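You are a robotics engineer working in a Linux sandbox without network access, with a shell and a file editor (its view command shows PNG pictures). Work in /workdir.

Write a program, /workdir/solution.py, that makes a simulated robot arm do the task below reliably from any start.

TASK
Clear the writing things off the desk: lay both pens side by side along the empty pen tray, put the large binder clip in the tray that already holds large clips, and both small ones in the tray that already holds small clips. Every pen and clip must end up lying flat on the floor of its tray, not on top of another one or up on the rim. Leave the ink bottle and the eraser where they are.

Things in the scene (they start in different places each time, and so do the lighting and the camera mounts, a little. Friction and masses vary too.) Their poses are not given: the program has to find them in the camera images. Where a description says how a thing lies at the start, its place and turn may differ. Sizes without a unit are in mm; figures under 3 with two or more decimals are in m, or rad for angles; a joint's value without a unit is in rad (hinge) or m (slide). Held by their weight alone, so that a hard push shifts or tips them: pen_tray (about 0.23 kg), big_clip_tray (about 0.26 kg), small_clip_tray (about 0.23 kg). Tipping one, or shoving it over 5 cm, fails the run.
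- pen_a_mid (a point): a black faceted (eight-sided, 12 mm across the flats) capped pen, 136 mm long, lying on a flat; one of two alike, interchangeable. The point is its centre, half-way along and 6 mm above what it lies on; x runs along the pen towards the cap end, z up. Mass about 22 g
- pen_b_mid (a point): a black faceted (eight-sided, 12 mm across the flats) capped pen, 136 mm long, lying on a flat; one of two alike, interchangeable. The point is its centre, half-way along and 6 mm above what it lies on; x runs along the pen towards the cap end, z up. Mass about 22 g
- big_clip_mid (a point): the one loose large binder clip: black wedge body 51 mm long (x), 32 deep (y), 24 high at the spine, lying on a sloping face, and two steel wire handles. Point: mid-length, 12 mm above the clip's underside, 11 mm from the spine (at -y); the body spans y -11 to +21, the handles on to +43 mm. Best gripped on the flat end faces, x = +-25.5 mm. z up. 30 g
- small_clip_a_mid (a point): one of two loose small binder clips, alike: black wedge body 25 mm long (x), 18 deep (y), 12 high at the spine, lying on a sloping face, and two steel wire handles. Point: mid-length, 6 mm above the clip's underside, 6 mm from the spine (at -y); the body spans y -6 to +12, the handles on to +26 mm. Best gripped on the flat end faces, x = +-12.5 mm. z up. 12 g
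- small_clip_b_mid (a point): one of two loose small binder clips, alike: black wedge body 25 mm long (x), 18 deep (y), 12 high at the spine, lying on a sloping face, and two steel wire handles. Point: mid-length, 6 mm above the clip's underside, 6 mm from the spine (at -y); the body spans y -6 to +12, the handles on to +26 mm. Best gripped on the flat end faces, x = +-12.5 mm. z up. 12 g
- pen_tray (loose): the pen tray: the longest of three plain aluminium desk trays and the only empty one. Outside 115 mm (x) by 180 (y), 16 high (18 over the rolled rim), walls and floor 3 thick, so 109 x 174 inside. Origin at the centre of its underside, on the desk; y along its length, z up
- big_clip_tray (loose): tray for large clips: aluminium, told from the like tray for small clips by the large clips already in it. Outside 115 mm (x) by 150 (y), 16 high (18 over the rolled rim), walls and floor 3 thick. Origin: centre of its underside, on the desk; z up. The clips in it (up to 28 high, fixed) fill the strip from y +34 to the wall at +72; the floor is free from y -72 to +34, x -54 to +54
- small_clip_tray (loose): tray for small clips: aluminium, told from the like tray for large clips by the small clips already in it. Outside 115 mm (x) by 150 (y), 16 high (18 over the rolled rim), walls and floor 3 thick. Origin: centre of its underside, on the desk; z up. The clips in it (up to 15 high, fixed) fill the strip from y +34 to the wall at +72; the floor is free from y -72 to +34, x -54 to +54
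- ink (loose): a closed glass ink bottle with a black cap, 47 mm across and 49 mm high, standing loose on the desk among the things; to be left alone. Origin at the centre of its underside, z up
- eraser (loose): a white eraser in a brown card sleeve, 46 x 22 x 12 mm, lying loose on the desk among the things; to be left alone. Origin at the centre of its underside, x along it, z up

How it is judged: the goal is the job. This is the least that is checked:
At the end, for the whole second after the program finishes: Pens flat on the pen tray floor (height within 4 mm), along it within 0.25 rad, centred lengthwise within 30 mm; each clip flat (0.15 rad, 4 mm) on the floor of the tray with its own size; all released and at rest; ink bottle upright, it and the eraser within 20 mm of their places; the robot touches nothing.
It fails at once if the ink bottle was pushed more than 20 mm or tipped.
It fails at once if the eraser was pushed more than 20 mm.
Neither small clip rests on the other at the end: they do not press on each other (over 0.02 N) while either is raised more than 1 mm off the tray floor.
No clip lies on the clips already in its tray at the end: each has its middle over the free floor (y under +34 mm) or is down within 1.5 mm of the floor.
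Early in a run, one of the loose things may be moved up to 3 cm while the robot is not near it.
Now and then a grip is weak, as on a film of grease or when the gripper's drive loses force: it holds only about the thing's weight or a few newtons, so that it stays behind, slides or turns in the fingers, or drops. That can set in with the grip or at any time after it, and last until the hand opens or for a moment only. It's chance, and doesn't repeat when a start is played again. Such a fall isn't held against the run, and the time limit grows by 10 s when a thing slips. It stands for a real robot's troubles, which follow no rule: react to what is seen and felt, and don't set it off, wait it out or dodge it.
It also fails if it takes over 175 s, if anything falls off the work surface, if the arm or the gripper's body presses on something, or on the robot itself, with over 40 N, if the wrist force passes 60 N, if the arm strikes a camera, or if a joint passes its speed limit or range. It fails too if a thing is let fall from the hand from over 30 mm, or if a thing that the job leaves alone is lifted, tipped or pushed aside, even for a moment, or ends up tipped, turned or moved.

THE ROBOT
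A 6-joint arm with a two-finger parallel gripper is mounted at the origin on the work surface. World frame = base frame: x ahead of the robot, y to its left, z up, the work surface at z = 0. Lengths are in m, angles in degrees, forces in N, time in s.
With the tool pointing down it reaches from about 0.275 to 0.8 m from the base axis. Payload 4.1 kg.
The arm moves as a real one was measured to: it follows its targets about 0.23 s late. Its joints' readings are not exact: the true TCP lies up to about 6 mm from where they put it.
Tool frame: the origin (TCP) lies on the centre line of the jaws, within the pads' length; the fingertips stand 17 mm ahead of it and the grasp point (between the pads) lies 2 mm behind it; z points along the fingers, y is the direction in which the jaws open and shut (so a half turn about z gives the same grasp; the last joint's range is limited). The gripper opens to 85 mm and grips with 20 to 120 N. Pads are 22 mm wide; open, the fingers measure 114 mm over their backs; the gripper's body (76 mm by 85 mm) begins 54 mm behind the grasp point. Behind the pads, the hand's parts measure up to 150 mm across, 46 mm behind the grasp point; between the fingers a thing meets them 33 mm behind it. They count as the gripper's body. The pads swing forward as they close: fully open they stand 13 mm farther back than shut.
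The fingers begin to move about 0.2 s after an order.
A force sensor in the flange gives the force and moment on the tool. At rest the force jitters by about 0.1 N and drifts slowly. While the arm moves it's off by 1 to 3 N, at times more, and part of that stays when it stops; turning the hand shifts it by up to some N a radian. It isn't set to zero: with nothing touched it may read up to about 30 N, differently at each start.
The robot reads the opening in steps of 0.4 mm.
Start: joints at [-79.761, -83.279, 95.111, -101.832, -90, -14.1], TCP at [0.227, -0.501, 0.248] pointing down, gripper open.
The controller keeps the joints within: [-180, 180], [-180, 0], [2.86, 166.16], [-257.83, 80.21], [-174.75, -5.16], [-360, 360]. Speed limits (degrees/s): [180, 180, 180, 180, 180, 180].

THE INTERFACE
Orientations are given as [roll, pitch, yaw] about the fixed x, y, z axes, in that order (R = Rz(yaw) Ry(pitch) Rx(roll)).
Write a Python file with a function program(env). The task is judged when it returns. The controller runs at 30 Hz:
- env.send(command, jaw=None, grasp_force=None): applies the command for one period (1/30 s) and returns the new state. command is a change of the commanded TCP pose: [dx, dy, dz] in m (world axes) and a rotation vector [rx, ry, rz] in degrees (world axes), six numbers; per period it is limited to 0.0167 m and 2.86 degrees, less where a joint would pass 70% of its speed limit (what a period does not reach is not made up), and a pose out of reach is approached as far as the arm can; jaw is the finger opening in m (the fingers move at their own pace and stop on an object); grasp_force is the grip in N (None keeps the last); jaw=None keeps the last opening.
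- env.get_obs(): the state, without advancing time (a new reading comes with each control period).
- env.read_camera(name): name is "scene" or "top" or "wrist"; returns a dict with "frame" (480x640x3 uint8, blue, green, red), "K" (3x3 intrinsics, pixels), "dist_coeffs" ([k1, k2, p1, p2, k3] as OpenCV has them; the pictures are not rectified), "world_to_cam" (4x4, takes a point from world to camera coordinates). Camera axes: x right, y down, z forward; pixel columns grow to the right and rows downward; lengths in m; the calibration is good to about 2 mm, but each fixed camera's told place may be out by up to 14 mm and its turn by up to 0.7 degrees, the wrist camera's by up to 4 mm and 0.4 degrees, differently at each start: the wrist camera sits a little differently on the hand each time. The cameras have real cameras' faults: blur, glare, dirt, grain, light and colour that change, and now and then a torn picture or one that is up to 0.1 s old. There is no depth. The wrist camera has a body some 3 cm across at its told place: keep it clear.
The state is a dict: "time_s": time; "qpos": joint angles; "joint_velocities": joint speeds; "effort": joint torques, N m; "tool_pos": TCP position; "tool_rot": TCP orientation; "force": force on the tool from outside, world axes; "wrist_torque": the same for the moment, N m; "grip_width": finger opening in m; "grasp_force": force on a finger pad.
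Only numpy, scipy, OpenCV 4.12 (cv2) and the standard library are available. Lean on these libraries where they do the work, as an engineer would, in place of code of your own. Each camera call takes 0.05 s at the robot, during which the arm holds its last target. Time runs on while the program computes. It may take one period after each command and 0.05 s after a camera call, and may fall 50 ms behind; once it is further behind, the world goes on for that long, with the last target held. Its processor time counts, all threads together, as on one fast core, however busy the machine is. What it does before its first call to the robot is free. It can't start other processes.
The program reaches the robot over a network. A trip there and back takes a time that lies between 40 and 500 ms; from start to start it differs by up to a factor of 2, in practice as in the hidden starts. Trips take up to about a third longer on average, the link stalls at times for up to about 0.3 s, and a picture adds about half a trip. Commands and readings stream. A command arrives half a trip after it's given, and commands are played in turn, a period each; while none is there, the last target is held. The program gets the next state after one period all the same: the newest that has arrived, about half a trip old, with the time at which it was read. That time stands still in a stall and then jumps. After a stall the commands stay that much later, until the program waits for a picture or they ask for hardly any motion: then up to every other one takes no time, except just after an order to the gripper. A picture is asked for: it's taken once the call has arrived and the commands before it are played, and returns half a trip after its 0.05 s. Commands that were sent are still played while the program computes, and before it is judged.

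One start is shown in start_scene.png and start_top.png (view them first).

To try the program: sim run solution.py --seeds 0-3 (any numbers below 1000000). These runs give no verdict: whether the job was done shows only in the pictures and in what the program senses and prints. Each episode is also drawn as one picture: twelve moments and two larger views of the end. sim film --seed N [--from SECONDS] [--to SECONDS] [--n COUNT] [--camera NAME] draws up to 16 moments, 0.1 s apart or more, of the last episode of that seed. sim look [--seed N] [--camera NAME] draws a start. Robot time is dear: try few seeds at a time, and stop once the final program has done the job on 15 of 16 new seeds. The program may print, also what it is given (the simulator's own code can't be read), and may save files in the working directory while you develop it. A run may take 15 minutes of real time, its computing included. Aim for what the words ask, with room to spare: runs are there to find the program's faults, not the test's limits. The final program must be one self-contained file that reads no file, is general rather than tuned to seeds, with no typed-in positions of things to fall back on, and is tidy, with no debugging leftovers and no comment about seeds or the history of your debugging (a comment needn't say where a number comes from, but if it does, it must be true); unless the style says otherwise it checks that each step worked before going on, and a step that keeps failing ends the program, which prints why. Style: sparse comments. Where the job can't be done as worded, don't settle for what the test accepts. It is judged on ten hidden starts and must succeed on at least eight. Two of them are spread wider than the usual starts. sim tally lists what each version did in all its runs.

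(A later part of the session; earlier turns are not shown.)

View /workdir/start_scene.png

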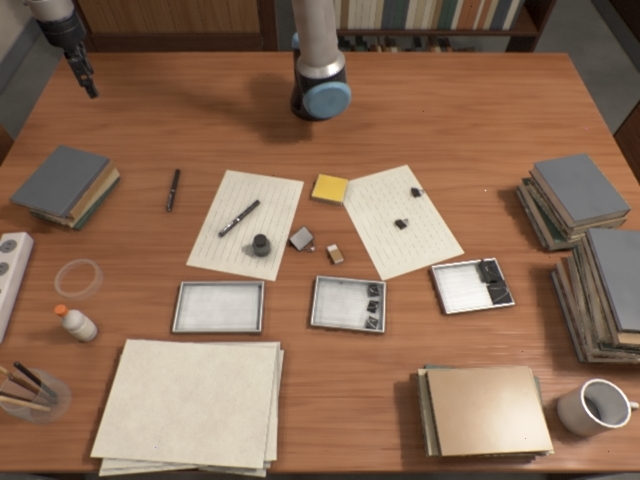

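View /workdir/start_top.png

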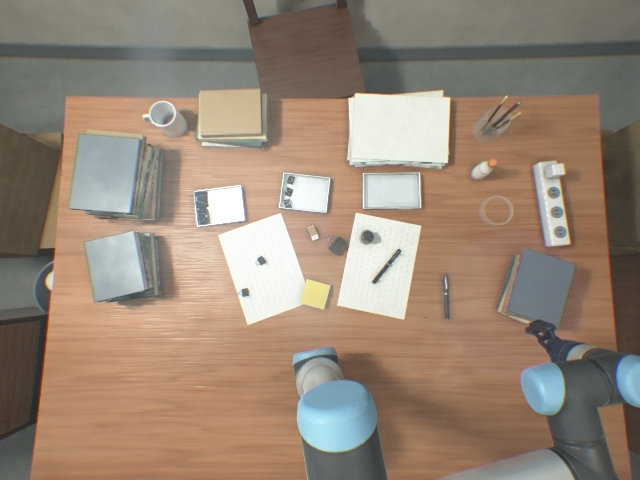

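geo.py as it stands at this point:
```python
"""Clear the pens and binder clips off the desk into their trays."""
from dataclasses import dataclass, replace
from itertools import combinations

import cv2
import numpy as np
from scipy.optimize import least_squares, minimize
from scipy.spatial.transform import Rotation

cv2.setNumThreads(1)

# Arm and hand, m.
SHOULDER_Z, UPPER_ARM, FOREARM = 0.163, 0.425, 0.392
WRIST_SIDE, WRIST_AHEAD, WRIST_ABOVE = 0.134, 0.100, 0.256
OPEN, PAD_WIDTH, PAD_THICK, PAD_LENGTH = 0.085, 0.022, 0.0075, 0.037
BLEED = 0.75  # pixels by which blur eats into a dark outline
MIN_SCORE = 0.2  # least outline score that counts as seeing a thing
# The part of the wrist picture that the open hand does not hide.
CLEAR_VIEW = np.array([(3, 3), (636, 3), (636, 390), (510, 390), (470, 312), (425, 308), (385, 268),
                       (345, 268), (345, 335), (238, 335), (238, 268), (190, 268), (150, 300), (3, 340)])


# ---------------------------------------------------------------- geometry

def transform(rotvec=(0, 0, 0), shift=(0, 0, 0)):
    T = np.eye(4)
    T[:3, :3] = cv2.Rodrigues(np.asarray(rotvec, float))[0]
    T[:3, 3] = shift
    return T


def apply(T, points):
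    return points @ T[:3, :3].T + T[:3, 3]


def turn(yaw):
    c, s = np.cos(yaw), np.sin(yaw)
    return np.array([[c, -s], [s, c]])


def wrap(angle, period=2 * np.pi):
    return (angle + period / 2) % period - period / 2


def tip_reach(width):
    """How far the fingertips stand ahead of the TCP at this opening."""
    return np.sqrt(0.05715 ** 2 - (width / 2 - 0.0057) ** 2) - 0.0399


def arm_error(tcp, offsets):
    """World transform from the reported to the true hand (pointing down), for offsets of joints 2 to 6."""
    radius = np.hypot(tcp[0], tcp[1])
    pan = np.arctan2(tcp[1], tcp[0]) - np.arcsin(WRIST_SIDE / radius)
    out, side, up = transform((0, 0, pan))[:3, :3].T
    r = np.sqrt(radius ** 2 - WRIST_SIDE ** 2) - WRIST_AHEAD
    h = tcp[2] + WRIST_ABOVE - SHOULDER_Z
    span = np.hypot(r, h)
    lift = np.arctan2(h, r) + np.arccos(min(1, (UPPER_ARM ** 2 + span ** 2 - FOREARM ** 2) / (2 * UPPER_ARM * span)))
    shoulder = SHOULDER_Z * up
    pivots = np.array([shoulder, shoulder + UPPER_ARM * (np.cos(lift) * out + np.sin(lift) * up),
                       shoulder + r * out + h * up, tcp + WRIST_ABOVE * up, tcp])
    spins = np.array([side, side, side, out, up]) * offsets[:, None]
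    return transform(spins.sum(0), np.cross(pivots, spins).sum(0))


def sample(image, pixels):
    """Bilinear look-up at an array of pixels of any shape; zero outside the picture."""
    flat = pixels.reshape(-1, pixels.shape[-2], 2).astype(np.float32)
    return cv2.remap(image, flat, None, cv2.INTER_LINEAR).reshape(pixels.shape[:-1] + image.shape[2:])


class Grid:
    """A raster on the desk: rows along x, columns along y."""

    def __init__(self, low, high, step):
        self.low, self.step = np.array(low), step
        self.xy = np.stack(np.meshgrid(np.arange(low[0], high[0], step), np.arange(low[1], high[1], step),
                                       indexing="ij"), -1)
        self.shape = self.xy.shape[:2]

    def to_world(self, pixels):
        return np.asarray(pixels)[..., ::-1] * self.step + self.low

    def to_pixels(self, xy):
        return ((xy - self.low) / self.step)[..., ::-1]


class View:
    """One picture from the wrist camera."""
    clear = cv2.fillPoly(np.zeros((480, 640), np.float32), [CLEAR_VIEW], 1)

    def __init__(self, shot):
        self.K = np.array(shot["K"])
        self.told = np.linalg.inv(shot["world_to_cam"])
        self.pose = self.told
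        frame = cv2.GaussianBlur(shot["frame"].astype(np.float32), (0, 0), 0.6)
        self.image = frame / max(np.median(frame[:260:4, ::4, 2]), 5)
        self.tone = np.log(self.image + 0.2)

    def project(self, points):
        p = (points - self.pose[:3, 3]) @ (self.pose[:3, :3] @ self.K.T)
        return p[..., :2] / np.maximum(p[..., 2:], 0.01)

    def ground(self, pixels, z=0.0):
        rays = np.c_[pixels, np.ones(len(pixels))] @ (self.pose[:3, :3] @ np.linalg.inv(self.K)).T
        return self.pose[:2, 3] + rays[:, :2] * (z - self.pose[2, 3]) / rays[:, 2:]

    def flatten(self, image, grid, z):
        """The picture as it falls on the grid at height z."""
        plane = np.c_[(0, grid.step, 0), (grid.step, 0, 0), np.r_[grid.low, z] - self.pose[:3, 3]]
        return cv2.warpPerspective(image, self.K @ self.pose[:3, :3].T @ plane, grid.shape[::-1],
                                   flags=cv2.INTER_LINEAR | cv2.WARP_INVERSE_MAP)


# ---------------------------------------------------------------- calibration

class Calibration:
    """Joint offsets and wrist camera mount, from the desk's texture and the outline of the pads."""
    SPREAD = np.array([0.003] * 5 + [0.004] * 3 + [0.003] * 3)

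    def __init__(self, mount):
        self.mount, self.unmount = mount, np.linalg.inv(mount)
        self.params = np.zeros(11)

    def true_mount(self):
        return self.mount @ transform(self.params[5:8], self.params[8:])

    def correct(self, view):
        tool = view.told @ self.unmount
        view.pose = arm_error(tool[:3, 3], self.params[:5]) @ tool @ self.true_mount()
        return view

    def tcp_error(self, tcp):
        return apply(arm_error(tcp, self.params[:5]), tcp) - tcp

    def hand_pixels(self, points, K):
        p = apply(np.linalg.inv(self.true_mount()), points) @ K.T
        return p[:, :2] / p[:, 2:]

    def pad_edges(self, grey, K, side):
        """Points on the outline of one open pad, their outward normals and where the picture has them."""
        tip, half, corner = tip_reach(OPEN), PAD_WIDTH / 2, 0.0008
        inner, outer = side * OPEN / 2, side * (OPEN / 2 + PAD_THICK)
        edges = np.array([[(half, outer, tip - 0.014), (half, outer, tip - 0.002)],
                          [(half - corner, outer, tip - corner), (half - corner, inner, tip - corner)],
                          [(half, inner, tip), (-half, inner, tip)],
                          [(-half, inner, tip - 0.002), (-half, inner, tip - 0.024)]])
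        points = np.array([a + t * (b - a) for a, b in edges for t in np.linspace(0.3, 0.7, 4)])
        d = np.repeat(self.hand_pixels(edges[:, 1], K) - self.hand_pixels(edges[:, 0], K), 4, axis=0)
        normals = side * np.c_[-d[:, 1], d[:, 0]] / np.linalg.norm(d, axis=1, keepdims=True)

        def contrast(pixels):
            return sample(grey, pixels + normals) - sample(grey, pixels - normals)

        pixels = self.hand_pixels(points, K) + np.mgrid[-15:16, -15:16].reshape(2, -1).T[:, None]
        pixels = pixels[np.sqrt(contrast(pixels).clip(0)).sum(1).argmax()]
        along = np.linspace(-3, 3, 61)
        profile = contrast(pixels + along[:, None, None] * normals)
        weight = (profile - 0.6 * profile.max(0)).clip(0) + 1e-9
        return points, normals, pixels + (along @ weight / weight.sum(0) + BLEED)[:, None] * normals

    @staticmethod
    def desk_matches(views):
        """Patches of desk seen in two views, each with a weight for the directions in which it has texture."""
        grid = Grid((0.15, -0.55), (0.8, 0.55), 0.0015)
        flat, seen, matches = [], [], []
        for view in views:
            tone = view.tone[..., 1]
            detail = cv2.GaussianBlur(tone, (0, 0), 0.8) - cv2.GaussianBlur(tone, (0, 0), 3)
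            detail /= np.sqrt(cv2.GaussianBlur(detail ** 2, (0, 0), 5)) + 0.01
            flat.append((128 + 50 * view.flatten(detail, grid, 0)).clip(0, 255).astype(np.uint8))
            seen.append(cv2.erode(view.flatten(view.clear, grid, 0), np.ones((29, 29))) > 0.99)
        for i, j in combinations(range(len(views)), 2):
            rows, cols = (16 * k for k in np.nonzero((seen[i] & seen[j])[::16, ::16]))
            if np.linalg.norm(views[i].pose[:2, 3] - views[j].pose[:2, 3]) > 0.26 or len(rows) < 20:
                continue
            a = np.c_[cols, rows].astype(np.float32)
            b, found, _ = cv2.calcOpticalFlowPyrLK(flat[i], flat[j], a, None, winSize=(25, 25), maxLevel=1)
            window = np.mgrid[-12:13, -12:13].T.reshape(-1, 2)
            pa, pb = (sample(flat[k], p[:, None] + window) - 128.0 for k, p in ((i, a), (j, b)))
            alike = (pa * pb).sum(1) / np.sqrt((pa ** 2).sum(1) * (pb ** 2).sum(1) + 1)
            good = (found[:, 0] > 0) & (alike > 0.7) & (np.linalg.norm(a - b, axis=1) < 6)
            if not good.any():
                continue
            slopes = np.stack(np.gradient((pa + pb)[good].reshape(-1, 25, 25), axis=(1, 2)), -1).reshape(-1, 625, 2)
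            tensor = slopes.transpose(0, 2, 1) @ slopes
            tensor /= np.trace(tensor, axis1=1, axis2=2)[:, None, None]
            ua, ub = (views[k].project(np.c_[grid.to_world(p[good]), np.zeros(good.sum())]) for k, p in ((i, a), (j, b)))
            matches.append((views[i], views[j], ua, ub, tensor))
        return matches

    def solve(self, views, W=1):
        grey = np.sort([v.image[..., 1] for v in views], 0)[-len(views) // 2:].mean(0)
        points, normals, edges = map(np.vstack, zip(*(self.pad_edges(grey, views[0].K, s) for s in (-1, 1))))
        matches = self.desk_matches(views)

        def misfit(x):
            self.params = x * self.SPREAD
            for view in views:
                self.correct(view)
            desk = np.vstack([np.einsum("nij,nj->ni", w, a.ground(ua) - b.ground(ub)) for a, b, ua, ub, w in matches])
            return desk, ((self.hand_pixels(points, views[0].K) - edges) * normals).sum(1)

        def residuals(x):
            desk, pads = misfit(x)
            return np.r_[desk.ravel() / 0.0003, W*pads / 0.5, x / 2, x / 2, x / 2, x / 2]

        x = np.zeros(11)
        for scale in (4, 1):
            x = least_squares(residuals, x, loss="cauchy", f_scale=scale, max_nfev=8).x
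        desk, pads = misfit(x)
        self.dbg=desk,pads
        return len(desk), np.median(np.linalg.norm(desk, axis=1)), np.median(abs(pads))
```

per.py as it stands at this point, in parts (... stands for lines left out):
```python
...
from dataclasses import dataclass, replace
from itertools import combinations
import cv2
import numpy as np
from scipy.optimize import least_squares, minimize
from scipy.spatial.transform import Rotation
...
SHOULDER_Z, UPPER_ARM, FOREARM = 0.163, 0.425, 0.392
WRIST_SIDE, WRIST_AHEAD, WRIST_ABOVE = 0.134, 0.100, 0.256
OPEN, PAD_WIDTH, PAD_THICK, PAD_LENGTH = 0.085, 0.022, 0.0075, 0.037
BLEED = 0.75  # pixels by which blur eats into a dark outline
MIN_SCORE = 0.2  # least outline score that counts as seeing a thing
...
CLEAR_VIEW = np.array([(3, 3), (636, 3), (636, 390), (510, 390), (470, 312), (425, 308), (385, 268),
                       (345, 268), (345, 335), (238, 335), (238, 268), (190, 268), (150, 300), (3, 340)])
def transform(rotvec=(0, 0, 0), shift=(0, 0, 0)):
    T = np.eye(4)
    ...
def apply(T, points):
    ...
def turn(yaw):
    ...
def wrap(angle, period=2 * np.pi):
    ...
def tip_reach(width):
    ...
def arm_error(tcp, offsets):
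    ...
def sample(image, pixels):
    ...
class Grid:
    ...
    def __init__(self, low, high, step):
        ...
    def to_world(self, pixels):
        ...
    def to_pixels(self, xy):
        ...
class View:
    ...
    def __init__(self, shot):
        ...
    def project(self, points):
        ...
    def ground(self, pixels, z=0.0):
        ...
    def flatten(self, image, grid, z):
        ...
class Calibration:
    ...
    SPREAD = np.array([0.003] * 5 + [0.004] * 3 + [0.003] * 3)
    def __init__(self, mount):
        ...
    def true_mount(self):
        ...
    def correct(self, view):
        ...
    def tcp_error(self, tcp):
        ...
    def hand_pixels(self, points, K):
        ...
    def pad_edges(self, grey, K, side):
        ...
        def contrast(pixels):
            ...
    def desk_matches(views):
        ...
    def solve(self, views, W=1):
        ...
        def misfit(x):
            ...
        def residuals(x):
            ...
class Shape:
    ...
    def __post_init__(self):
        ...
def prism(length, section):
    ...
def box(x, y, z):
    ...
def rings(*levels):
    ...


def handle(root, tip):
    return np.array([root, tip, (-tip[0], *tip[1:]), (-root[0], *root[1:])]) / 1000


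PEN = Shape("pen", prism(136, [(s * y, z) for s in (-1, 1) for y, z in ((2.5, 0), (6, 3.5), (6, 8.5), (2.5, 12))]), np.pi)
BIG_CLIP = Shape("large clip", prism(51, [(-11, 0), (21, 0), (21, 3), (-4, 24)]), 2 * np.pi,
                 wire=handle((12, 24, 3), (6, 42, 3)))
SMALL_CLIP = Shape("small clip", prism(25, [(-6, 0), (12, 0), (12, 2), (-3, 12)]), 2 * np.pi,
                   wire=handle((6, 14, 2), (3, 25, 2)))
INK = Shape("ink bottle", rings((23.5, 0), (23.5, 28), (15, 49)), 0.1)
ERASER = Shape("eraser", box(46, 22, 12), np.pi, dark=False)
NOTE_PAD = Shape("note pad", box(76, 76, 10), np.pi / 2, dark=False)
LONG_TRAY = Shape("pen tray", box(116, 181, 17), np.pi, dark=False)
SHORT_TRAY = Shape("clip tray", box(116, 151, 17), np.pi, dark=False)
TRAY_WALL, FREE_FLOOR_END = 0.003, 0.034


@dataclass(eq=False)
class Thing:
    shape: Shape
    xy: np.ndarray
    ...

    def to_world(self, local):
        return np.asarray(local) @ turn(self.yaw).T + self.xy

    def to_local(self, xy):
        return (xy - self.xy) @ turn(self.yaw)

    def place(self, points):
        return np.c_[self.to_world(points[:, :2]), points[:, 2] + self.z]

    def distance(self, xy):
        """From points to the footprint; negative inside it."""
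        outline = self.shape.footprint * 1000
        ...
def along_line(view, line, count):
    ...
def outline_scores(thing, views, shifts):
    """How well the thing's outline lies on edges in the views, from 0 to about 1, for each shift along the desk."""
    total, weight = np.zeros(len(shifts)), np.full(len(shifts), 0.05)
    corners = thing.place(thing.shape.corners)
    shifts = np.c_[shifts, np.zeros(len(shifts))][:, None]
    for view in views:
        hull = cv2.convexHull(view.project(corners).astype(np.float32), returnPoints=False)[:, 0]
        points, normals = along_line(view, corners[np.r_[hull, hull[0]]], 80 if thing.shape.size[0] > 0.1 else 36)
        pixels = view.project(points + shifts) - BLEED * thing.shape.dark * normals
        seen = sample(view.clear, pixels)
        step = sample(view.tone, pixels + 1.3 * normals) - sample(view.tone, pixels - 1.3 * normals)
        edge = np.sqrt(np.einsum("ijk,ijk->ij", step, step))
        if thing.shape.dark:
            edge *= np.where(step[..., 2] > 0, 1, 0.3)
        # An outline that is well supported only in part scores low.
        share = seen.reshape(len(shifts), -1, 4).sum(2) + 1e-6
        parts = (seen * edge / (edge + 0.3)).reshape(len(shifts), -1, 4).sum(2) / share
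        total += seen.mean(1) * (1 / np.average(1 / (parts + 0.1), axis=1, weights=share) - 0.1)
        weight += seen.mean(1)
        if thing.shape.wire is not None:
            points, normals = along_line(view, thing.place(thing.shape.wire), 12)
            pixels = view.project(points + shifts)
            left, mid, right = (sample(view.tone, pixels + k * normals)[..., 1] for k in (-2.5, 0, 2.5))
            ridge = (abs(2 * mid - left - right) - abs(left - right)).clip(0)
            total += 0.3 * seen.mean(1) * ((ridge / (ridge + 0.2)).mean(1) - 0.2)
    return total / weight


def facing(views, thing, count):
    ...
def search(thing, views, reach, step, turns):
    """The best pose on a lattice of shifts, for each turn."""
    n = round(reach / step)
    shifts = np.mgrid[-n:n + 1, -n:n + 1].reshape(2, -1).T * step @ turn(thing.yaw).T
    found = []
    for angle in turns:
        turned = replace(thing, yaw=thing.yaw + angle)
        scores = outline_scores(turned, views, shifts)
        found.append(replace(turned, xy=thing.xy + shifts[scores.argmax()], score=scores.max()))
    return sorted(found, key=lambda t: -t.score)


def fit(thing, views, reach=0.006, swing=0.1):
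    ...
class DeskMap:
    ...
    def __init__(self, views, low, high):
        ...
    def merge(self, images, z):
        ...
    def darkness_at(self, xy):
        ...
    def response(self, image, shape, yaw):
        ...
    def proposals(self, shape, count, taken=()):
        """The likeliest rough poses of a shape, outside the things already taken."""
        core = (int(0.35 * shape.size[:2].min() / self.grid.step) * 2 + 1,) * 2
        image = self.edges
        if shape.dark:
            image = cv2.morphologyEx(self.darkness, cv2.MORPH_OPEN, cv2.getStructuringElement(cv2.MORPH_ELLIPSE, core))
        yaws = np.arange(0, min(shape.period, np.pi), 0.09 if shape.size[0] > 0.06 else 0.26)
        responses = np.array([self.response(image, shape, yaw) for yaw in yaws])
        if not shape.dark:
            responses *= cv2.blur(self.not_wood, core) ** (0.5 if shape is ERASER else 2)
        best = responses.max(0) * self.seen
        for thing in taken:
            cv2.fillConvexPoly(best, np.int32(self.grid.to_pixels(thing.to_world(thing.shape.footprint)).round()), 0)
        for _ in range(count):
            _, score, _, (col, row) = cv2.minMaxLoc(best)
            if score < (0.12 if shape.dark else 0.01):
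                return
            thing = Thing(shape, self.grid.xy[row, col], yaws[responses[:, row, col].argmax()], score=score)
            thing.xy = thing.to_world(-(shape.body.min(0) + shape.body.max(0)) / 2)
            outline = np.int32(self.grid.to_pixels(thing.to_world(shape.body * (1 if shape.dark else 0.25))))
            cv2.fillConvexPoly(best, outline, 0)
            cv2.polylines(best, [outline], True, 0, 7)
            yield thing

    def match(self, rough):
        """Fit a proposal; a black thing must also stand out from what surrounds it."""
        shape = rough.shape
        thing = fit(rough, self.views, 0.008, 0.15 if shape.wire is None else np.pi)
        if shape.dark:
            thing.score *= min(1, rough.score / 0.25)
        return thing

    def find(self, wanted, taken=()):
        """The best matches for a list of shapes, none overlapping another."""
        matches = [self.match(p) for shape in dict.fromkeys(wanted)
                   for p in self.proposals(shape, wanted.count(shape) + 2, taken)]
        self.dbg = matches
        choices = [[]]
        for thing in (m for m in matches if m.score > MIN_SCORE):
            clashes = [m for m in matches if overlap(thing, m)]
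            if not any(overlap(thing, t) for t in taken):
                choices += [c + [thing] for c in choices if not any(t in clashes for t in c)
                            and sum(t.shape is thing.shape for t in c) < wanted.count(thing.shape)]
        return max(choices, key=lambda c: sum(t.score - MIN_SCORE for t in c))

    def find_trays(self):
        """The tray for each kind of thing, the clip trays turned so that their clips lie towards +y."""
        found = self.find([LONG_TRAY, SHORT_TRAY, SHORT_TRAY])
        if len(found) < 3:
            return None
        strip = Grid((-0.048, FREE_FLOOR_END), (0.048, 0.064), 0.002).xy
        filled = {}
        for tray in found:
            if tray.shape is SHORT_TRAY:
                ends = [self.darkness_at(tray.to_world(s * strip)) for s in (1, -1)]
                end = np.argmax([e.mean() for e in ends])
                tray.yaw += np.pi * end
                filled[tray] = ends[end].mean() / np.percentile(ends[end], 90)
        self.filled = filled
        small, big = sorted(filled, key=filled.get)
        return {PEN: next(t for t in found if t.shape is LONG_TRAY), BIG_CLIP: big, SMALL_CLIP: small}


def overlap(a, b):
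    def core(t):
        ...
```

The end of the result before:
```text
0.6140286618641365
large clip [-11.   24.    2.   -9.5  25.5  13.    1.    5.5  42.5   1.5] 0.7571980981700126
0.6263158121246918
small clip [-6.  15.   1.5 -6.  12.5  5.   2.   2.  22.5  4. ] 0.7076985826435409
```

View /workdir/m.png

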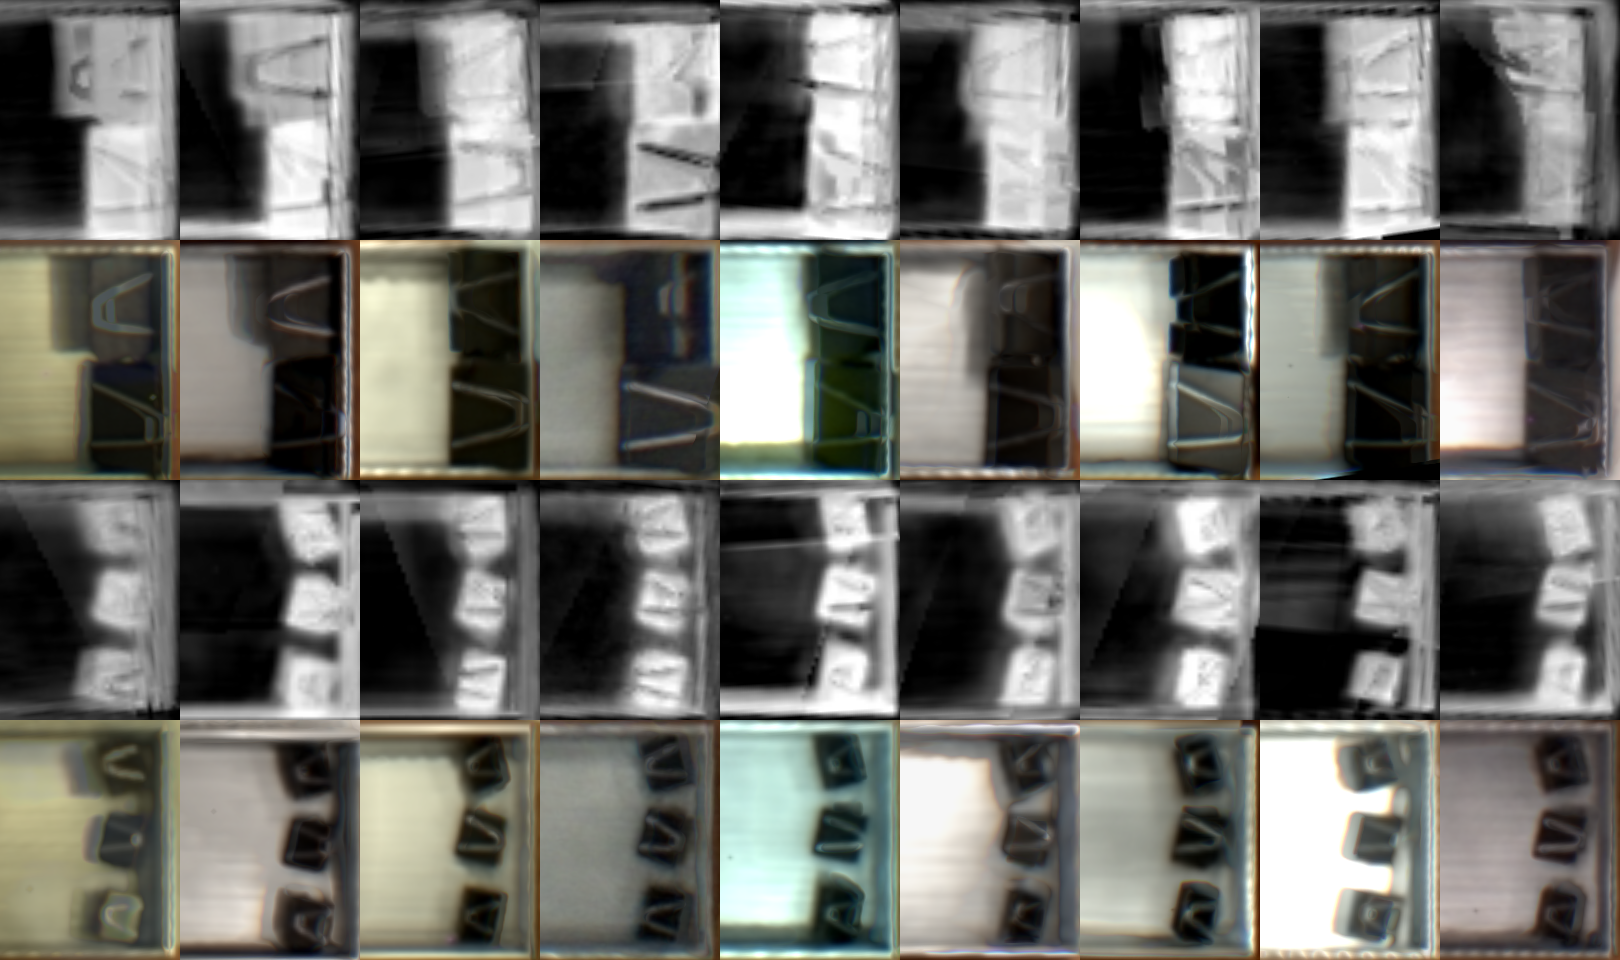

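```bash
cd /workdir; python3 - <<'E'
s=open('geo.py').read()+open('vis.txt').read()
def rep(a,b):
    global s
    assert a in s,a
    s=s.replace(a,b)
rep("least_squares, minimize","least_squares")
rep("import combinations","import combinations, product")
rep("OPEN, PAD_WIDTH, PAD_THICK, PAD_LENGTH = 0.085, 0.022, 0.0075, 0.037","OPEN, PAD_WIDTH, PAD_THICK, FINGER_THICK = 0.085, 0.022, 0.0075, 0.0145\nGRIP_FORCE = 20\nSURVEY_Z, TRAVEL_Z = 0.19, 0.085\nCREEP = 0.00006  # m per period while feeling for contact")
rep("(21, 3), (-4, 24)","(21, 2), (-11, 24)");rep("handle((12, 24, 3), (6, 42, 3))","handle((13, 25, 1.5), (5.5, 41.5, 1.5))")
rep("(12, 2), (-3, 12)","(12, 1.5), (-6, 12)");rep("handle((6, 14, 2), (3, 25, 2))","handle((6, 15, 2), (2.5, 24.5, 2))")
rep(" - BLEED * thing.shape.dark * normals","")
rep("def solve(self, views, W=1)","def solve(self, views)");rep("W*pads","pads")
rep('''        self.dbg=desk,pads
        return len(desk), np.median(np.linalg.norm(desk, axis=1)), np.median(abs(pads))
''','''        return np.median(np.linalg.norm(desk, axis=1)) < 0.0008 and np.median(abs(pads)) < 0.8
''')
rep("        matches = self.desk_matches(views)\n","        matches = self.desk_matches(views)\n        if not matches:\n            return False\n")
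rep("x / 2, x / 2, x / 2, x / 2]","np.tile(x / 2, 4)]")
rep("        self.dbg = matches\n","");rep("        self.filled = filled\n","")
rep("TRAY_WALL, FREE_FLOOR_END = 0.003, 0.034","""STORED_CLIPS = Shape("stored clips", box(109, 38, 28) + (0, 0.053, 0), 2 * np.pi)
TRAY_WALL, FREE_FLOOR_END = 0.003, 0.034
ITEMS = [PEN, PEN, BIG_CLIP, SMALL_CLIP, SMALL_CLIP]""")
rep("Grid((-0.048, FREE_FLOOR_END), (0.048, 0.064), 0.002)","Grid((-0.04, 0.04), (0.04, 0.06), 0.002)")
rep("                filled[tray] = ends[end].mean() / np.percentile(ends[end], 90)\n","""                # The floor shows between small clips; large ones fill the tray's width.
                across = ends[end].mean(1)
                filled[tray] = sum(half.min() for half in np.array_split(across, 2)) / across.max()
""")
rep("        best = responses.max(0) * self.seen\n","        best = responses.max(0) * (self.seen & in_work_area(self.grid.xy))\n")
rep("def tip_reach","""def in_work_area(xy):
    return (xy[..., 0] < 0.72) & (abs(xy[..., 1]) < 0.49) & (np.linalg.norm(xy, axis=-1) < 0.8)


def tip_reach""")
rep('''    def __init__(self, shot):
''','''    def __init__(self, shot, hand_open=True):
        if not hand_open:
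            self.clear = self.clear * (np.arange(480) < 250)[:, None]
''')
rep("thing = fit(rough, self.views, 0.008, 0.15 if shape.wire is None else np.pi)","thing = fit(rough, self.views, 0.01, 0.15 if shape.size[0] > 0.06 else np.pi)")
rep('''    for angle in turns:
        turned = replace(thing, yaw=thing.yaw + angle)
''','''    for angle in turns:
        turned = replace(thing, yaw=thing.yaw + angle)
        turned.xy = thing.xy + thing.middle() - turned.middle()
''');rep("xy=thing.xy + shifts[","xy=turned.xy + shifts[")
rep("    def place(self","""    def middle(self):
        return self.to_world((self.shape.body.min(0) + self.shape.body.max(0)) / 2)

    def place(self""")
rep("thing.xy = thing.to_world(-(shape.body.min(0) + shape.body.max(0)) / 2)","thing.xy = 2 * thing.xy - thing.middle()")
s+='''

# ---------------------------------------------------------------- moving the arm

class Failure(Exception):
    """The job cannot go on."""


class Setback(Exception):
    """A step did not work and may be tried again."""


class Arm:
    """Moves the hand, pointing down, to true positions."""

    def __init__(self, env):
        self.env, self.state = env, env.get_obs()
        tool = transform(Rotation.from_euler("xyz", self.state["tool_rot"], degrees=True).as_rotvec(),
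                         self.state["tool_pos"])
        self.calibration = Calibration(np.linalg.inv(env.read_camera("wrist")["world_to_cam"] @ tool))
        self.target, self.yaw = tool[:3, 3], np.radians(self.state["tool_rot"][2])
        self.jaw, self.held_width, self.lost_at = OPEN, None, None

    def position(self):
        return self.target + self.calibration.tcp_error(self.target)

    def step(self, shift=(0, 0, 0), spin=0.0):
        self.state = self.env.send([*shift, 0, 0, np.degrees(spin)], jaw=self.jaw, grasp_force=GRIP_FORCE)
        self.target, self.yaw = self.target + shift, self.yaw + spin
        if self.held_width and self.state["grip_width"] < self.held_width - 0.005:
            self.held_width, self.lost_at = None, np.array(self.state["tool_pos"][:2])

    def glide(self, xy, z, yaw=None, speed=0.4):
        goal = np.r_[xy, z]
        shift = goal - self.calibration.tcp_error(goal) - self.target
        spin = 0.0 if yaw is None else yaw - self.yaw
        pan = np.linalg.norm(shift[:2]) / np.linalg.norm((self.target + shift / 2)[:2])
        seconds = np.pi / 2 * max(np.linalg.norm(shift) / speed, abs(spin) / 1.45, (abs(spin) + pan) / 2.1, 0.25)
        for share in np.diff(-np.cos(np.linspace(0, np.pi, int(seconds * 30) + 2))) / 2:
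            self.step(shift * share, spin * share)

    def settle(self, tolerance):
        """Wait for the hand to reach its target. If it stops short, take the target back to where it is."""
        for _ in range(60):
            self.step()
            spin = wrap(np.radians(self.state["tool_rot"][2]) - self.yaw)
            if np.linalg.norm(self.state["tool_pos"] - self.target) + 0.07 * abs(spin) < tolerance:
                return True
        self.target, self.yaw = np.array(self.state["tool_pos"]), self.yaw + spin
        return False

    def move(self, xy, z, yaw=None, speed=0.4, tolerance=0.001):
        yaw = self.yaw if yaw is None else yaw
        for _ in range(3):
            self.glide(xy, z, yaw, speed)
            if self.settle(tolerance):
                return
        raise Failure(f"the hand does not get to {np.round(np.r_[xy, z], 3)}")

    def rise(self):
        if self.position()[2] < TRAVEL_Z - 0.002:
            self.glide(self.position()[:2], TRAVEL_Z, speed=0.18)

    def upward_force(self):
        readings = []
        for _ in range(3):
            self.step()
            readings.append(self.state["force"][2])
        return np.mean(readings)

    def lower(self, z):
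        """Go straight down, slowing towards the end. False if something is met on the way."""
        rest, goal, pace = self.upward_force(), np.r_[self.position()[:2], z], 0.0
        for _ in range(150):
            left = goal - self.position()
            pace = min(pace + 0.0005, 0.004, 0.0002 + 0.14 * abs(left[2]))
            self.step(left * min(1, pace / (np.linalg.norm(left) + 1e-9)))
            if self.state["force"][2] - rest > 8:
                self.back_off(self.state["tool_pos"][2] - self.target[2] + 0.002)
                return False
            if abs(left[2]) + abs(self.state["tool_pos"][2] - self.target[2]) < 0.0006:
                return True
        return False

    def back_off(self, height):
        self.step((0, 0, min(height, 0.016)))
        self.settle(0.0005)

    def creep(self, z):
        """Go down very slowly until something is felt, but not below z."""
        rest = self.upward_force()
        while self.position()[2] > z:
            before = self.state["time_s"]
            self.step((0, 0, -CREEP))
            while self.state["time_s"] == before:
                self.step()
            if self.state["force"][2] - rest > 1.5:
                self.step((0, 0, max(self.state["tool_pos"][2] - self.target[2], 0) + 0.0002))
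                return True
        return False

    def set_jaw(self, opening):
        self.jaw, self.held_width = opening, None
        for _ in range(75):
            if abs(self.state["grip_width"] - opening) < 0.0015:
                return
            self.step()
        raise Failure("the fingers do not open as ordered")

    def grip(self):
        """Close the fingers and return the opening at which they stop."""
        self.jaw, start, readings = 0.0, self.state["grip_width"], {}
        for _ in range(75):
            self.step()
            readings[self.state["time_s"]] = self.state["grip_width"]
            last = list(readings.values())[-6:]
            if last[0] < start - 0.001 and np.ptp(last) < 0.0005:
                break
        return self.state["grip_width"]

    def picture(self):
        return self.calibration.correct(View(self.env.read_camera("wrist"), self.state["grip_width"] > OPEN - 0.003))

    def look_at(self, xy, yaw, offsets, z=TRAVEL_Z):
        """Pictures with the point at each offset from the TCP, keeping clear of the base and the desk's clutter."""
        self.rise()
        views = []
        for offset in offsets:
            stand = np.clip(xy - turn(yaw) @ offset, (0.2, -0.41), (0.72, 0.41))
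            stand *= np.clip(np.linalg.norm(stand), 0.3, 0.78) / np.linalg.norm(stand)
            self.move(stand, z, yaw)
            views.append(self.picture())
        return views


# ---------------------------------------------------------------- planning grasps

@dataclass
class Grasp:
    """Where the hand holds a thing, in the thing's frame."""
    offset: tuple
    yaw: float
    width: float
    opening: float
    height: float

    def fingers(self, thing, thickness):
        """Points on the desk under the opened fingers."""
        local = [(x, side * (self.opening / 2 + y)) for side in (-1, 1)
                 for x in np.linspace(-0.5, 0.5, 5) * PAD_WIDTH for y in np.linspace(0, thickness, 4)]
        return thing.to_world(local @ turn(self.yaw).T + self.offset)

    def clearance(self, thing, obstacles):
        return min((room(o, self.fingers(thing, FINGER_THICK if o.shape.size[2] > 0.013 else PAD_THICK + 0.001))
                    for o in obstacles if np.linalg.norm(o.xy - thing.xy) < 0.2), default=1.0)


def is_tray(thing):
    return thing.shape in (LONG_TRAY, SHORT_TRAY)


def room(obstacle, points):
    """The least distance from the points to an obstacle; of a tray only the walls count."""
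    distance = obstacle.distance(points)
    return (abs(distance + 0.002) - 0.0025).min() if is_tray(obstacle) else distance.min()


def best_grasp(thing, obstacles):
    """The grasp nearest the thing's middle that leaves the fingers room, and that room."""
    if thing.shape is PEN:
        width, yaw, tip = PEN.size[1], 0.0, 0.002
        offsets = [(x, 0) for x in np.linspace(-0.04, 0.04, 11)]
    else:
        width, yaw, tip = thing.shape.size[0], np.pi / 2, 0.005 if thing.shape is BIG_CLIP else 0.002
        offsets = [(0, y) for y in np.linspace(-0.008, 0.008, 5)]
    options = []
    for offset, gap in product(offsets, (0.008, 0.006, 0.004, 0.0025)):
        grasp = Grasp(offset, yaw, width, width + 2 * gap, tip + tip_reach(width))
        clearance = grasp.clearance(thing, obstacles)
        off_middle = np.linalg.norm(offset) / np.linalg.norm(offsets[0])
        merit = min(clearance, 0.007) + 2 * min(clearance, 0.002) + 0.6 * gap - 0.004 * off_middle
        options.append((merit, grasp, clearance))
    return max(options, key=lambda o: o[0])[1:]


def hand_yaw_cost(xy, yaw):
    """Least with the camera facing away from the base and from the desk's sides."""
    return abs(wrap(yaw)) + 40 * max(0, abs(xy[1] + 0.09 * np.sin(yaw)) - 0.46)


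def hand_yaw(thing, grasp):
    return min((wrap(thing.yaw + grasp.yaw + k) for k in (0, np.pi)), key=lambda a: hand_yaw_cost(thing.xy, a))


def best_slot(thing, grasp, tray, obstacles):
    """The pose in the tray in which to lay a held thing."""
    shape, options = thing.shape, []
    if shape is PEN:
        spots, quarters = [(x, 0) for x in (0.015, -0.015, 0, 0.028, -0.028)], (1, 3)
    elif shape is BIG_CLIP:
        spots, quarters = [(0, -0.019)], range(4)
    else:
        spots, quarters = [(x, y) for y in (-0.019, -0.04, 0.002) for x in (0.024, -0.024)], range(4)
    for (rank, spot), quarter in product(enumerate(spots), quarters):
        slot = replace(thing, xy=tray.to_world(spot), yaw=tray.yaw + quarter * np.pi / 2, z=TRAY_WALL)
        slot.xy = slot.to_world(-(shape.footprint.min(0) + shape.footprint.max(0)) / 2)
        outline = slot.to_world([(a + b) / 2 for a, b in product(shape.footprint, repeat=2)])
        clearance = min(grasp.clearance(slot, obstacles), *(room(o, outline) for o in obstacles))
        yaw = wrap(slot.yaw + grasp.yaw)
        effort = hand_yaw_cost(slot.xy, yaw) + abs(yaw - wrap(thing.yaw + grasp.yaw))
        options.append((min(clearance, 0.004 if shape is PEN else 0.01) - 0.0003 * (effort + rank), slot, clearance))
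    return max(options, key=lambda o: o[0])[1:]


# ---------------------------------------------------------------- the job

class Job:
    CLOSE_LOOKS = [(0.115, 0.035), (0.1, -0.075), (0.04, -0.01)]

    def __init__(self, env):
        self.arm = Arm(env)
        self.trays, self.items, self.bystanders, self.survey_views = {}, [], [], []

    def others(self, thing):
        return [t for t in (*self.trays.values(), *self.items, *self.bystanders) if t is not thing]

    def obstacles(self, thing):
        return self.others(thing) + [replace(self.trays[s], shape=STORED_CLIPS) for s in (BIG_CLIP, SMALL_CLIP)]

    def floor_under(self, xy):
        return TRAY_WALL * any(t.distance(xy)[0] < 0 for t in self.trays.values())

    def is_done(self, item):
        tray = self.trays[item.shape]
        outline = tray.to_local(item.to_world(item.shape.footprint))
        inside = (abs(outline) < tray.shape.size[:2] / 2 - TRAY_WALL + 0.001).all()
        if item.shape is PEN:
            return inside and abs(wrap(item.yaw - tray.yaw - np.pi / 2, np.pi)) < 0.12
        return inside and outline[:, 1].max() < FREE_FLOOR_END + 0.001

    def survey(self):
        """Photograph the whole desk, calibrate, and find everything on it."""
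        arm, views = self.arm, []
        arm.rise()
        arm.set_jaw(OPEN)
        side = np.sign(arm.position()[1]) or 1
        for column, y in enumerate(np.linspace(0.35, -0.35, 6) * side):
            for x in (0.34, 0.53)[::-1 if column % 2 else 1]:
                arm.move((x, y), SURVEY_Z, 0.0)
                views.append(arm.picture())
        if not arm.calibration.solve(views):
            raise Setback("the pictures of the desk do not fit together")
        desk = DeskMap(views, (0.22, -0.54), (0.8, 0.54))
        self.survey_views, self.trays = views, desk.find_trays() or self.trays
        if not self.trays:
            raise Setback("the three trays were not found")
        self.items = [t for t in self.items if self.is_done(t)]
        self.bystanders, missing = [], list(ITEMS)
        for item in self.items:
            missing.remove(item.shape)
        for shapes in ([s for s in missing if s is not SMALL_CLIP] + [INK], [NOTE_PAD],
                       [s for s in missing if s is SMALL_CLIP] + [ERASER]):
            for thing in desk.find(shapes, self.others(None)):
                (self.items if thing.shape in ITEMS else self.bystanders).append(thing)

    def track(self, thing, views, reach=0.045):
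        """Update a thing from new views, in case it has moved. False if it is not seen."""
        swing = 0.1 if thing.shape.wire is None else np.pi
        best = fit(thing, views, swing=swing)
        if best.score < max(0.85 * thing.score, SURE_SCORE):
            margin = reach + thing.shape.size.max() / 2 + 0.04
            desk = DeskMap(views, thing.xy - margin, thing.xy + margin)
            taken = [] if is_tray(thing) else [t for t in self.obstacles(thing) if not is_tray(t)]
            for rough in desk.proposals(thing.shape, 6, taken):
                if np.linalg.norm(rough.xy - thing.xy) < reach:
                    match = desk.match(replace(rough, z=self.floor_under(rough.xy) * (thing in self.items)))
                    if match.score > best.score + 0.03 and not any(overlap(match, t) for t in taken):
                        best = match
        if best.score < SEEN_SCORE:
            return False
        thing.xy, thing.yaw, thing.z, thing.score = best.xy, best.yaw, best.z, best.score
        return True

    def inspect(self, item):
        """Look closely at an item and its neighbours."""
        self.arm.rise()
        self.arm.jaw = OPEN
        grasp, _ = best_grasp(item, [])
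        views = self.arm.look_at(item.xy, hand_yaw(item, grasp), self.CLOSE_LOOKS)
        if not self.track(item, views):
            self.items.remove(item)
            raise Setback(f"the {item.shape.name} is not where it was seen")
        for thing in self.others(item):
            if thing.distance(item.xy)[0] < 0.1 and len(facing(views, thing, 2)) == 2:
                self.track(thing, views)

    def pick(self, item):
        arm = self.arm
        grasp, clearance = best_grasp(item, self.obstacles(item))
        if clearance < 0.0005:
            raise Setback(f"no room for the fingers beside the {item.shape.name}")
        yaw = hand_yaw(item, grasp)
        yaw = arm.yaw + wrap(yaw - arm.yaw, np.pi)
        arm.jaw = grasp.opening
        arm.move(item.to_world(grasp.offset), TRAVEL_Z - 0.012, yaw, tolerance=0.003)
        arm.set_jaw(grasp.opening)
        if not arm.lower(item.z + grasp.height):
            raise Setback(f"the fingers met something beside the {item.shape.name}")
        width = arm.grip()
        if abs(width - grasp.width) > 0.003:
            arm.set_jaw(grasp.opening)
            raise Setback(f"the fingers closed to {width * 1000:.0f} mm on the {item.shape.name}")
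        arm.held_width = width
        arm.rise()
        return replace(grasp, yaw=yaw - item.yaw, opening=grasp.width + 0.009)

    def check_held(self, item):
        """If the item has left the hand, find where it came down."""
        arm = self.arm
        if arm.held_width:
            return
        arm.rise()
        arm.set_jaw(OPEN)
        item.xy, item.score = arm.lost_at, 1.0
        if not self.track(item, arm.look_at(item.xy, arm.yaw, self.CLOSE_LOOKS, 0.15), reach=0.13):
            self.items.remove(item)
        raise Setback(f"the {item.shape.name} slipped out of the fingers")

    def carry(self, item, grasp):
        """Bring the item over its place, making sure that the tray is still where it was seen."""
        arm, tray = self.arm, self.trays[item.shape]
        for relocated in (False, True):
            slot, _ = best_slot(item, grasp, tray, self.obstacles(item))
            arm.move(slot.to_world(grasp.offset), TRAVEL_Z, wrap(slot.yaw + grasp.yaw), speed=0.3)
            self.check_held(item)
            view = arm.picture()
            seen = search(tray, [view], 0.002, 0.001, (-0.015, 0, 0.015))[0]
            if relocated or seen.score > max(0.7 * tray.score, SEEN_SCORE + 0.1):
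                return slot, view
            tray.score = 1.0
            if not self.track(tray, arm.look_at(tray.xy, arm.yaw, [(0.1, 0.03), (0.1, -0.07)], 0.16)):
                raise Failure(f"the tray for the {item.shape.name} is no longer to be seen")

    def lay_down(self, item, grasp):
        arm = self.arm
        slot, view = self.carry(item, grasp)
        rest = slot.z + grasp.height
        arm.lower(rest + 0.0025)
        arm.creep(rest - 0.0015)
        arm.set_jaw(grasp.opening)
        arm.rise()
        arm.jaw = OPEN
        item.xy, item.yaw, item.z = slot.xy, slot.yaw, slot.z
        if not self.track(item, arm.look_at(item.xy, arm.yaw, [(0.05, 0.02), (0.09, -0.06)]), reach=0.07):
            self.items.remove(item)
            raise Setback(f"the {item.shape.name} is not to be seen in its tray")
        if not self.is_done(item):
            raise Setback(f"the {item.shape.name} does not lie properly in its tray")

    def put_away(self, item):
        self.inspect(item)
        if not self.is_done(item):
            grasp = self.pick(item)
            self.arm.settle(0.004)
            self.check_held(item)
            self.lay_down(item, grasp)
        print(f"{self.arm.state['time_s']:.0f} s: a {item.shape.name} lies in its tray")

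    def run(self):
        tries, surveys = {}, 0

        def order(item):
            cramped = best_grasp(item, self.obstacles(item))[1] < 0.005
            return tries.get(item, 0), cramped, np.linalg.norm(item.xy - self.arm.position()[:2])

        while True:
            left = [t for t in self.items if not self.is_done(t)]
            if not left and len(self.items) == len(ITEMS):
                return
            try:
                if left:
                    item = min(left, key=order)
                    tries[item] = tries.get(item, 0) + 1
                    if tries[item] > MAX_TRIES:
                        raise Failure(f"a {item.shape.name} could not be put away in {MAX_TRIES} tries")
                    self.put_away(item)
                else:
                    surveys += 1
                    if surveys > MAX_SURVEYS:
                        raise Failure(f"only {len(self.items)} of the {len(ITEMS)} pens and clips were found")
                    self.survey()
            except Setback as setback:
                print(f"{self.arm.state['time_s']:.0f} s: {setback}")


def program(env):
    job = Job(env)
    try:
        job.run()
        print("Done: both pens and all three clips lie in their trays.")
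    except Failure as failure:
        print(f"Stopped: {failure}.")
    job.arm.rise()
    job.arm.settle(0.002)
'''
rep("MIN_SCORE = 0.2  # least outline score that counts as seeing a thing","MIN_SCORE, SEEN_SCORE, SURE_SCORE = 0.2, 0.33, 0.5  # outline scores\nMAX_TRIES, MAX_SURVEYS = 4, 3")
open('solution.py','w').write(s)
E
cat > dbg_tail.txt <<'E'

import pickle
_program=program
def program(env):
    np.set_printoptions(precision=1,suppress=True,linewidth=170)
    rc=env.read_camera; first=rc('top'); key='%.5f'%first['world_to_cam'][0,3]; print('key',key)
    F=open(f'data/r_{key}.pkl','wb')
    def dump(*a): pickle.dump(a,F);F.flush()
    d=lambda t:(t.shape.name,np.array(t.xy),float(t.yaw),float(t.z),float(t.score))
    st=lambda t:'%s %s %.0f s%.2f'%(t.shape.name,t.xy*1e3,np.degrees(wrap(t.yaw)),t.score)
    now=lambda:'%.1f'%env.get_obs()['time_s']
    cnt=[0];peak=[]
    def wrapm(C,n,after,before=lambda *a,**k:None):
        f=getattr(C,n,None)
        if f is None: return
        def g(self,*a,**k):
            b=before(self,*a,**k);r=f(self,*a,**k);after(self,r,b,*a,**k);return r
        setattr(C,n,g)
    def vi(s,r,b,shot,*a): s.id=cnt[0];s.shot=shot;cnt[0]+=1
    wrapm(View,'__init__',vi)
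    wrapm(Arm,'picture',lambda s,r,b:dump('view',r.id,r.shot,r.pose,s.state,s.position(),s.yaw))
    wrapm(Arm,'step',lambda s,r,b,*a:peak.append(s.state['force'][2]))
    def sv(s,r,b):
        print(' ',now(),'survey','; '.join(st(t) for t in s.others(None)));dump('survey',list(range(cnt[0]-12,cnt[0])),[d(t) for t in s.others(None)])
    wrapm(Job,'survey',sv)
    def tr(s,r,b,t,v,*a,**k):
        mv=np.linalg.norm(t.xy-b.xy)*1e3
        if t in s.items or mv>3 or not r: print('   ',now(),'track',r,st(t),'moved %.1f mm %.0f deg'%(mv,np.degrees(wrap(t.yaw-b.yaw))))
        dump('track',[x.id for x in v],d(t),r)
    wrapm(Job,'track',tr,lambda s,t,*a,**k:replace(t))
    wrapm(Job,'pick',lambda s,r,b,t:print('   ',now(),'pick w %.1f'%(s.arm.state['grip_width']*1e3),'open %.0f clear %.1f'%(b[0].opening*1e3,b[1]*1e3),np.array(r.offset)*1e3),lambda s,t:best_grasp(t,s.obstacles(t)))
    wrapm(Job,'carry',lambda s,r,b,t,g:dump('hover',[cnt[0]-1],d(r[0]),g.__dict__))
    wrapm(Arm,'creep',lambda s,r,b,z,*a:print('   ',now(),'creep',r,'from %.1f to %.1f above limit'%((b[1]-z)*1e3,(s.position()[2]-z)*1e3)),lambda s,*a:(len(peak),s.position()[2]))
    _program(env)
E
cat > go.sh <<'E'
cat solution.py ${2:+$2} dbg_tail.txt > dbg.py
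sim run dbg.py --seeds $1 > log.txt; cat log.txt | sed 's/peaks (forces[^)]*)//'
python3 - <<'P'
import re,os
for b in re.split(r'\n(?=seed )',open('log.txt').read()):
    m=re.match(r'seed (\d+):.*?key (\S+)',b,re.S)
    if m: os.rename(f'data/r_{m[2]}.pkl',f'data/r{m[1]}.pkl')
P
E
time bash go.sh 2,7
```

```text
seed 2: ran (128.57 s, 4.62 s of it while the program computed)
  : {'wrist_N': 5.75, 'joint_speed': 0.6}
  printed:
    key -0.02060
      25.1 survey pen tray [476.3 395. ] 173 s0.60; clip tray [693.1 100.7] -8 s0.59; clip tray [ 534.8 -176.9] -6 s0.48; pen [483.5   4.9] 5 s0.48; pen [ 408.  -287.4] 176 s0.50; large clip [506.4 167.9] -13 s0.56; small clip [ 398.1 -162.5] 170 s0.78; small clip [328.  400.6] -15 s0.48; ink bottle [509.   86.4] 1 s0.39; note pad [345.6  -8.2] 6 s0.45; eraser [559.9 -42.1] 19 s0.63
        31.4 track True small clip [326.2 401.7] 165 s0.45 moved 2.1 mm 180 deg
        35.1 pick w 24.1 open 41 clear 55.0 [0. 0.]
        43.4 creep True from 4.0 to 2.1 above limit
        47.3 track True small clip [ 548.4 -198.1] 78 s0.58 moved 1.1 mm 174 deg
    47 s: a small clip lies in its tray
        53.0 track True small clip [ 397.8 -161.4] 169 s0.60 moved 1.1 mm -2 deg
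        56.8 pick w 24.1 open 41 clear 43.6 [0. 0.]
        61.6 creep True from 4.0 to 4.4 above limit
        65.5 track True small clip [ 518.2 -194. ] 83 s0.49 moved 0.1 mm -2 deg
    65 s: a small clip lies in its tray
        69.9 track True pen [483.4   5.5] 4 s0.51 moved 0.6 mm -0 deg
        73.7 pick w 11.1 open 28 clear 30.4 [0. 0.]
        80.6 creep True from 4.0 to 2.0 above limit
        84.3 track True pen [460.1 391.4] -97 s0.62 moved 5.6 mm -0 deg
    84 s: a pen lies in its tray
        91.5 track True large clip [506.2 169. ] -13 s0.46 moved 1.1 mm 0 deg
        95.4 pick w 50.6 open 67 clear 46.0 [0. 0.]
        101.4 creep True from 4.0 to 2.0 above limit
        105.3 track True large clip [689.5  68.3] -9 s0.44 moved 1.8 mm -1 deg
    105 s: a large clip lies in its tray
        111.0 track True pen [ 406.4 -295.9] -2 s0.43 moved 8.7 mm -178 deg
        114.8 pick w 11.1 open 28 clear 55.0 [0. 0.]
        123.3 creep True from 4.0 to 1.9 above limit
        127.1 track True pen [490.  388.6] -97 s0.61 moved 4.6 mm -0 deg
    127 s: a pen lies in its tray
    Done: both pens and all three clips lie in their trays.
seed 7: ran (117.17 s, 4.41 s of it while the program computed)
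  : {'wrist_N': 4.66, 'joint_speed': 0.53}
  printed:
    key -0.00961
      23.6 survey pen tray [ 593.2 -273.9] 175 s0.73; clip tray [664.4  16.6] 6 s0.73; clip tray [611.6 268.3] -4 s0.72; pen [469.3  71.1] 176 s0.67; pen [ 412.1 -279. ] 168 s0.62; large clip [ 485.1 -111.8] -47 s0.78; small clip [483.4 309.2] 54 s0.86; small clip [553.1 -68.9] -105 s0.57; ink bottle [566.4 132. ] 5 s0.48; note pad [302.9  47.9] 99 s0.49; eraser [ 670.5 -131.6] 13 s0.66
        27.8 track True small clip [483.3 309. ] 58 s0.88 moved 0.2 mm 4 deg
        31.4 pick w 24.1 open 41 clear 45.9 [0. 0.]
        36.8 creep True from 4.0 to 1.9 above limit
        40.3 track True small clip [595.4 249.6] 84 s0.79 moved 0.7 mm -2 deg
    40 s: a small clip lies in its tray
        45.2 track True pen [468.7  70.7] 176 s0.68 moved 0.7 mm 0 deg
        48.8 pick w 11.1 open 28 clear 67.7 [0. 0.]
        55.4 creep True from 4.0 to 1.9 above limit
        59.0 track True pen [ 578.7 -271.6] -95 s0.62 moved 1.1 mm 0 deg
    59 s: a pen lies in its tray
        64.5 track True pen [ 412.1 -281. ] 166 s0.55 moved 2.1 mm -2 deg
        68.1 pick w 11.1 open 28 clear 106.1 [0. 0.]
        74.2 creep True from 4.0 to 1.8 above limit
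        77.8 track True pen [ 608.  -276.5] 85 s0.69 moved 1.4 mm 0 deg
    78 s: a pen lies in its tray
        82.8 track True small clip [553.7 -69.7] -110 s0.52 moved 1.0 mm -5 deg
        83.0 track True large clip [ 484.2 -111.8] -48 s0.66 moved 0.9 mm -1 deg
        86.6 pick w 24.1 open 41 clear 13.3 [0. 0.]
        93.0 creep True from 4.0 to 1.8 above limit
        96.9 track True small clip [624.3 247.8] -91 s0.50 moved 1.0 mm 2 deg
    96 s: a small clip lies in its tray
        102.6 track True large clip [ 485.3 -110.9] -47 s0.62 moved 1.4 mm 1 deg
        106.3 pick w 50.6 open 67 clear 41.0 [0. 0.]
        112.1 creep True from 4.0 to 2.0 above limit
        115.7 track True large clip [667.4 -17.1] 7 s0.75 moved 0.5 mm 1 deg
    115 s: a large clip lies in its tray
    Done: both pens and all three clips lie in their trays.
seed 2 drawn, picture: /workdir/pics/film_21_2.png
seed 7 drawn, picture: /workdir/pics/film_21_7.png
2 run

real	2m54.544s
user	0m0.061s
sys	0m0.035s
```

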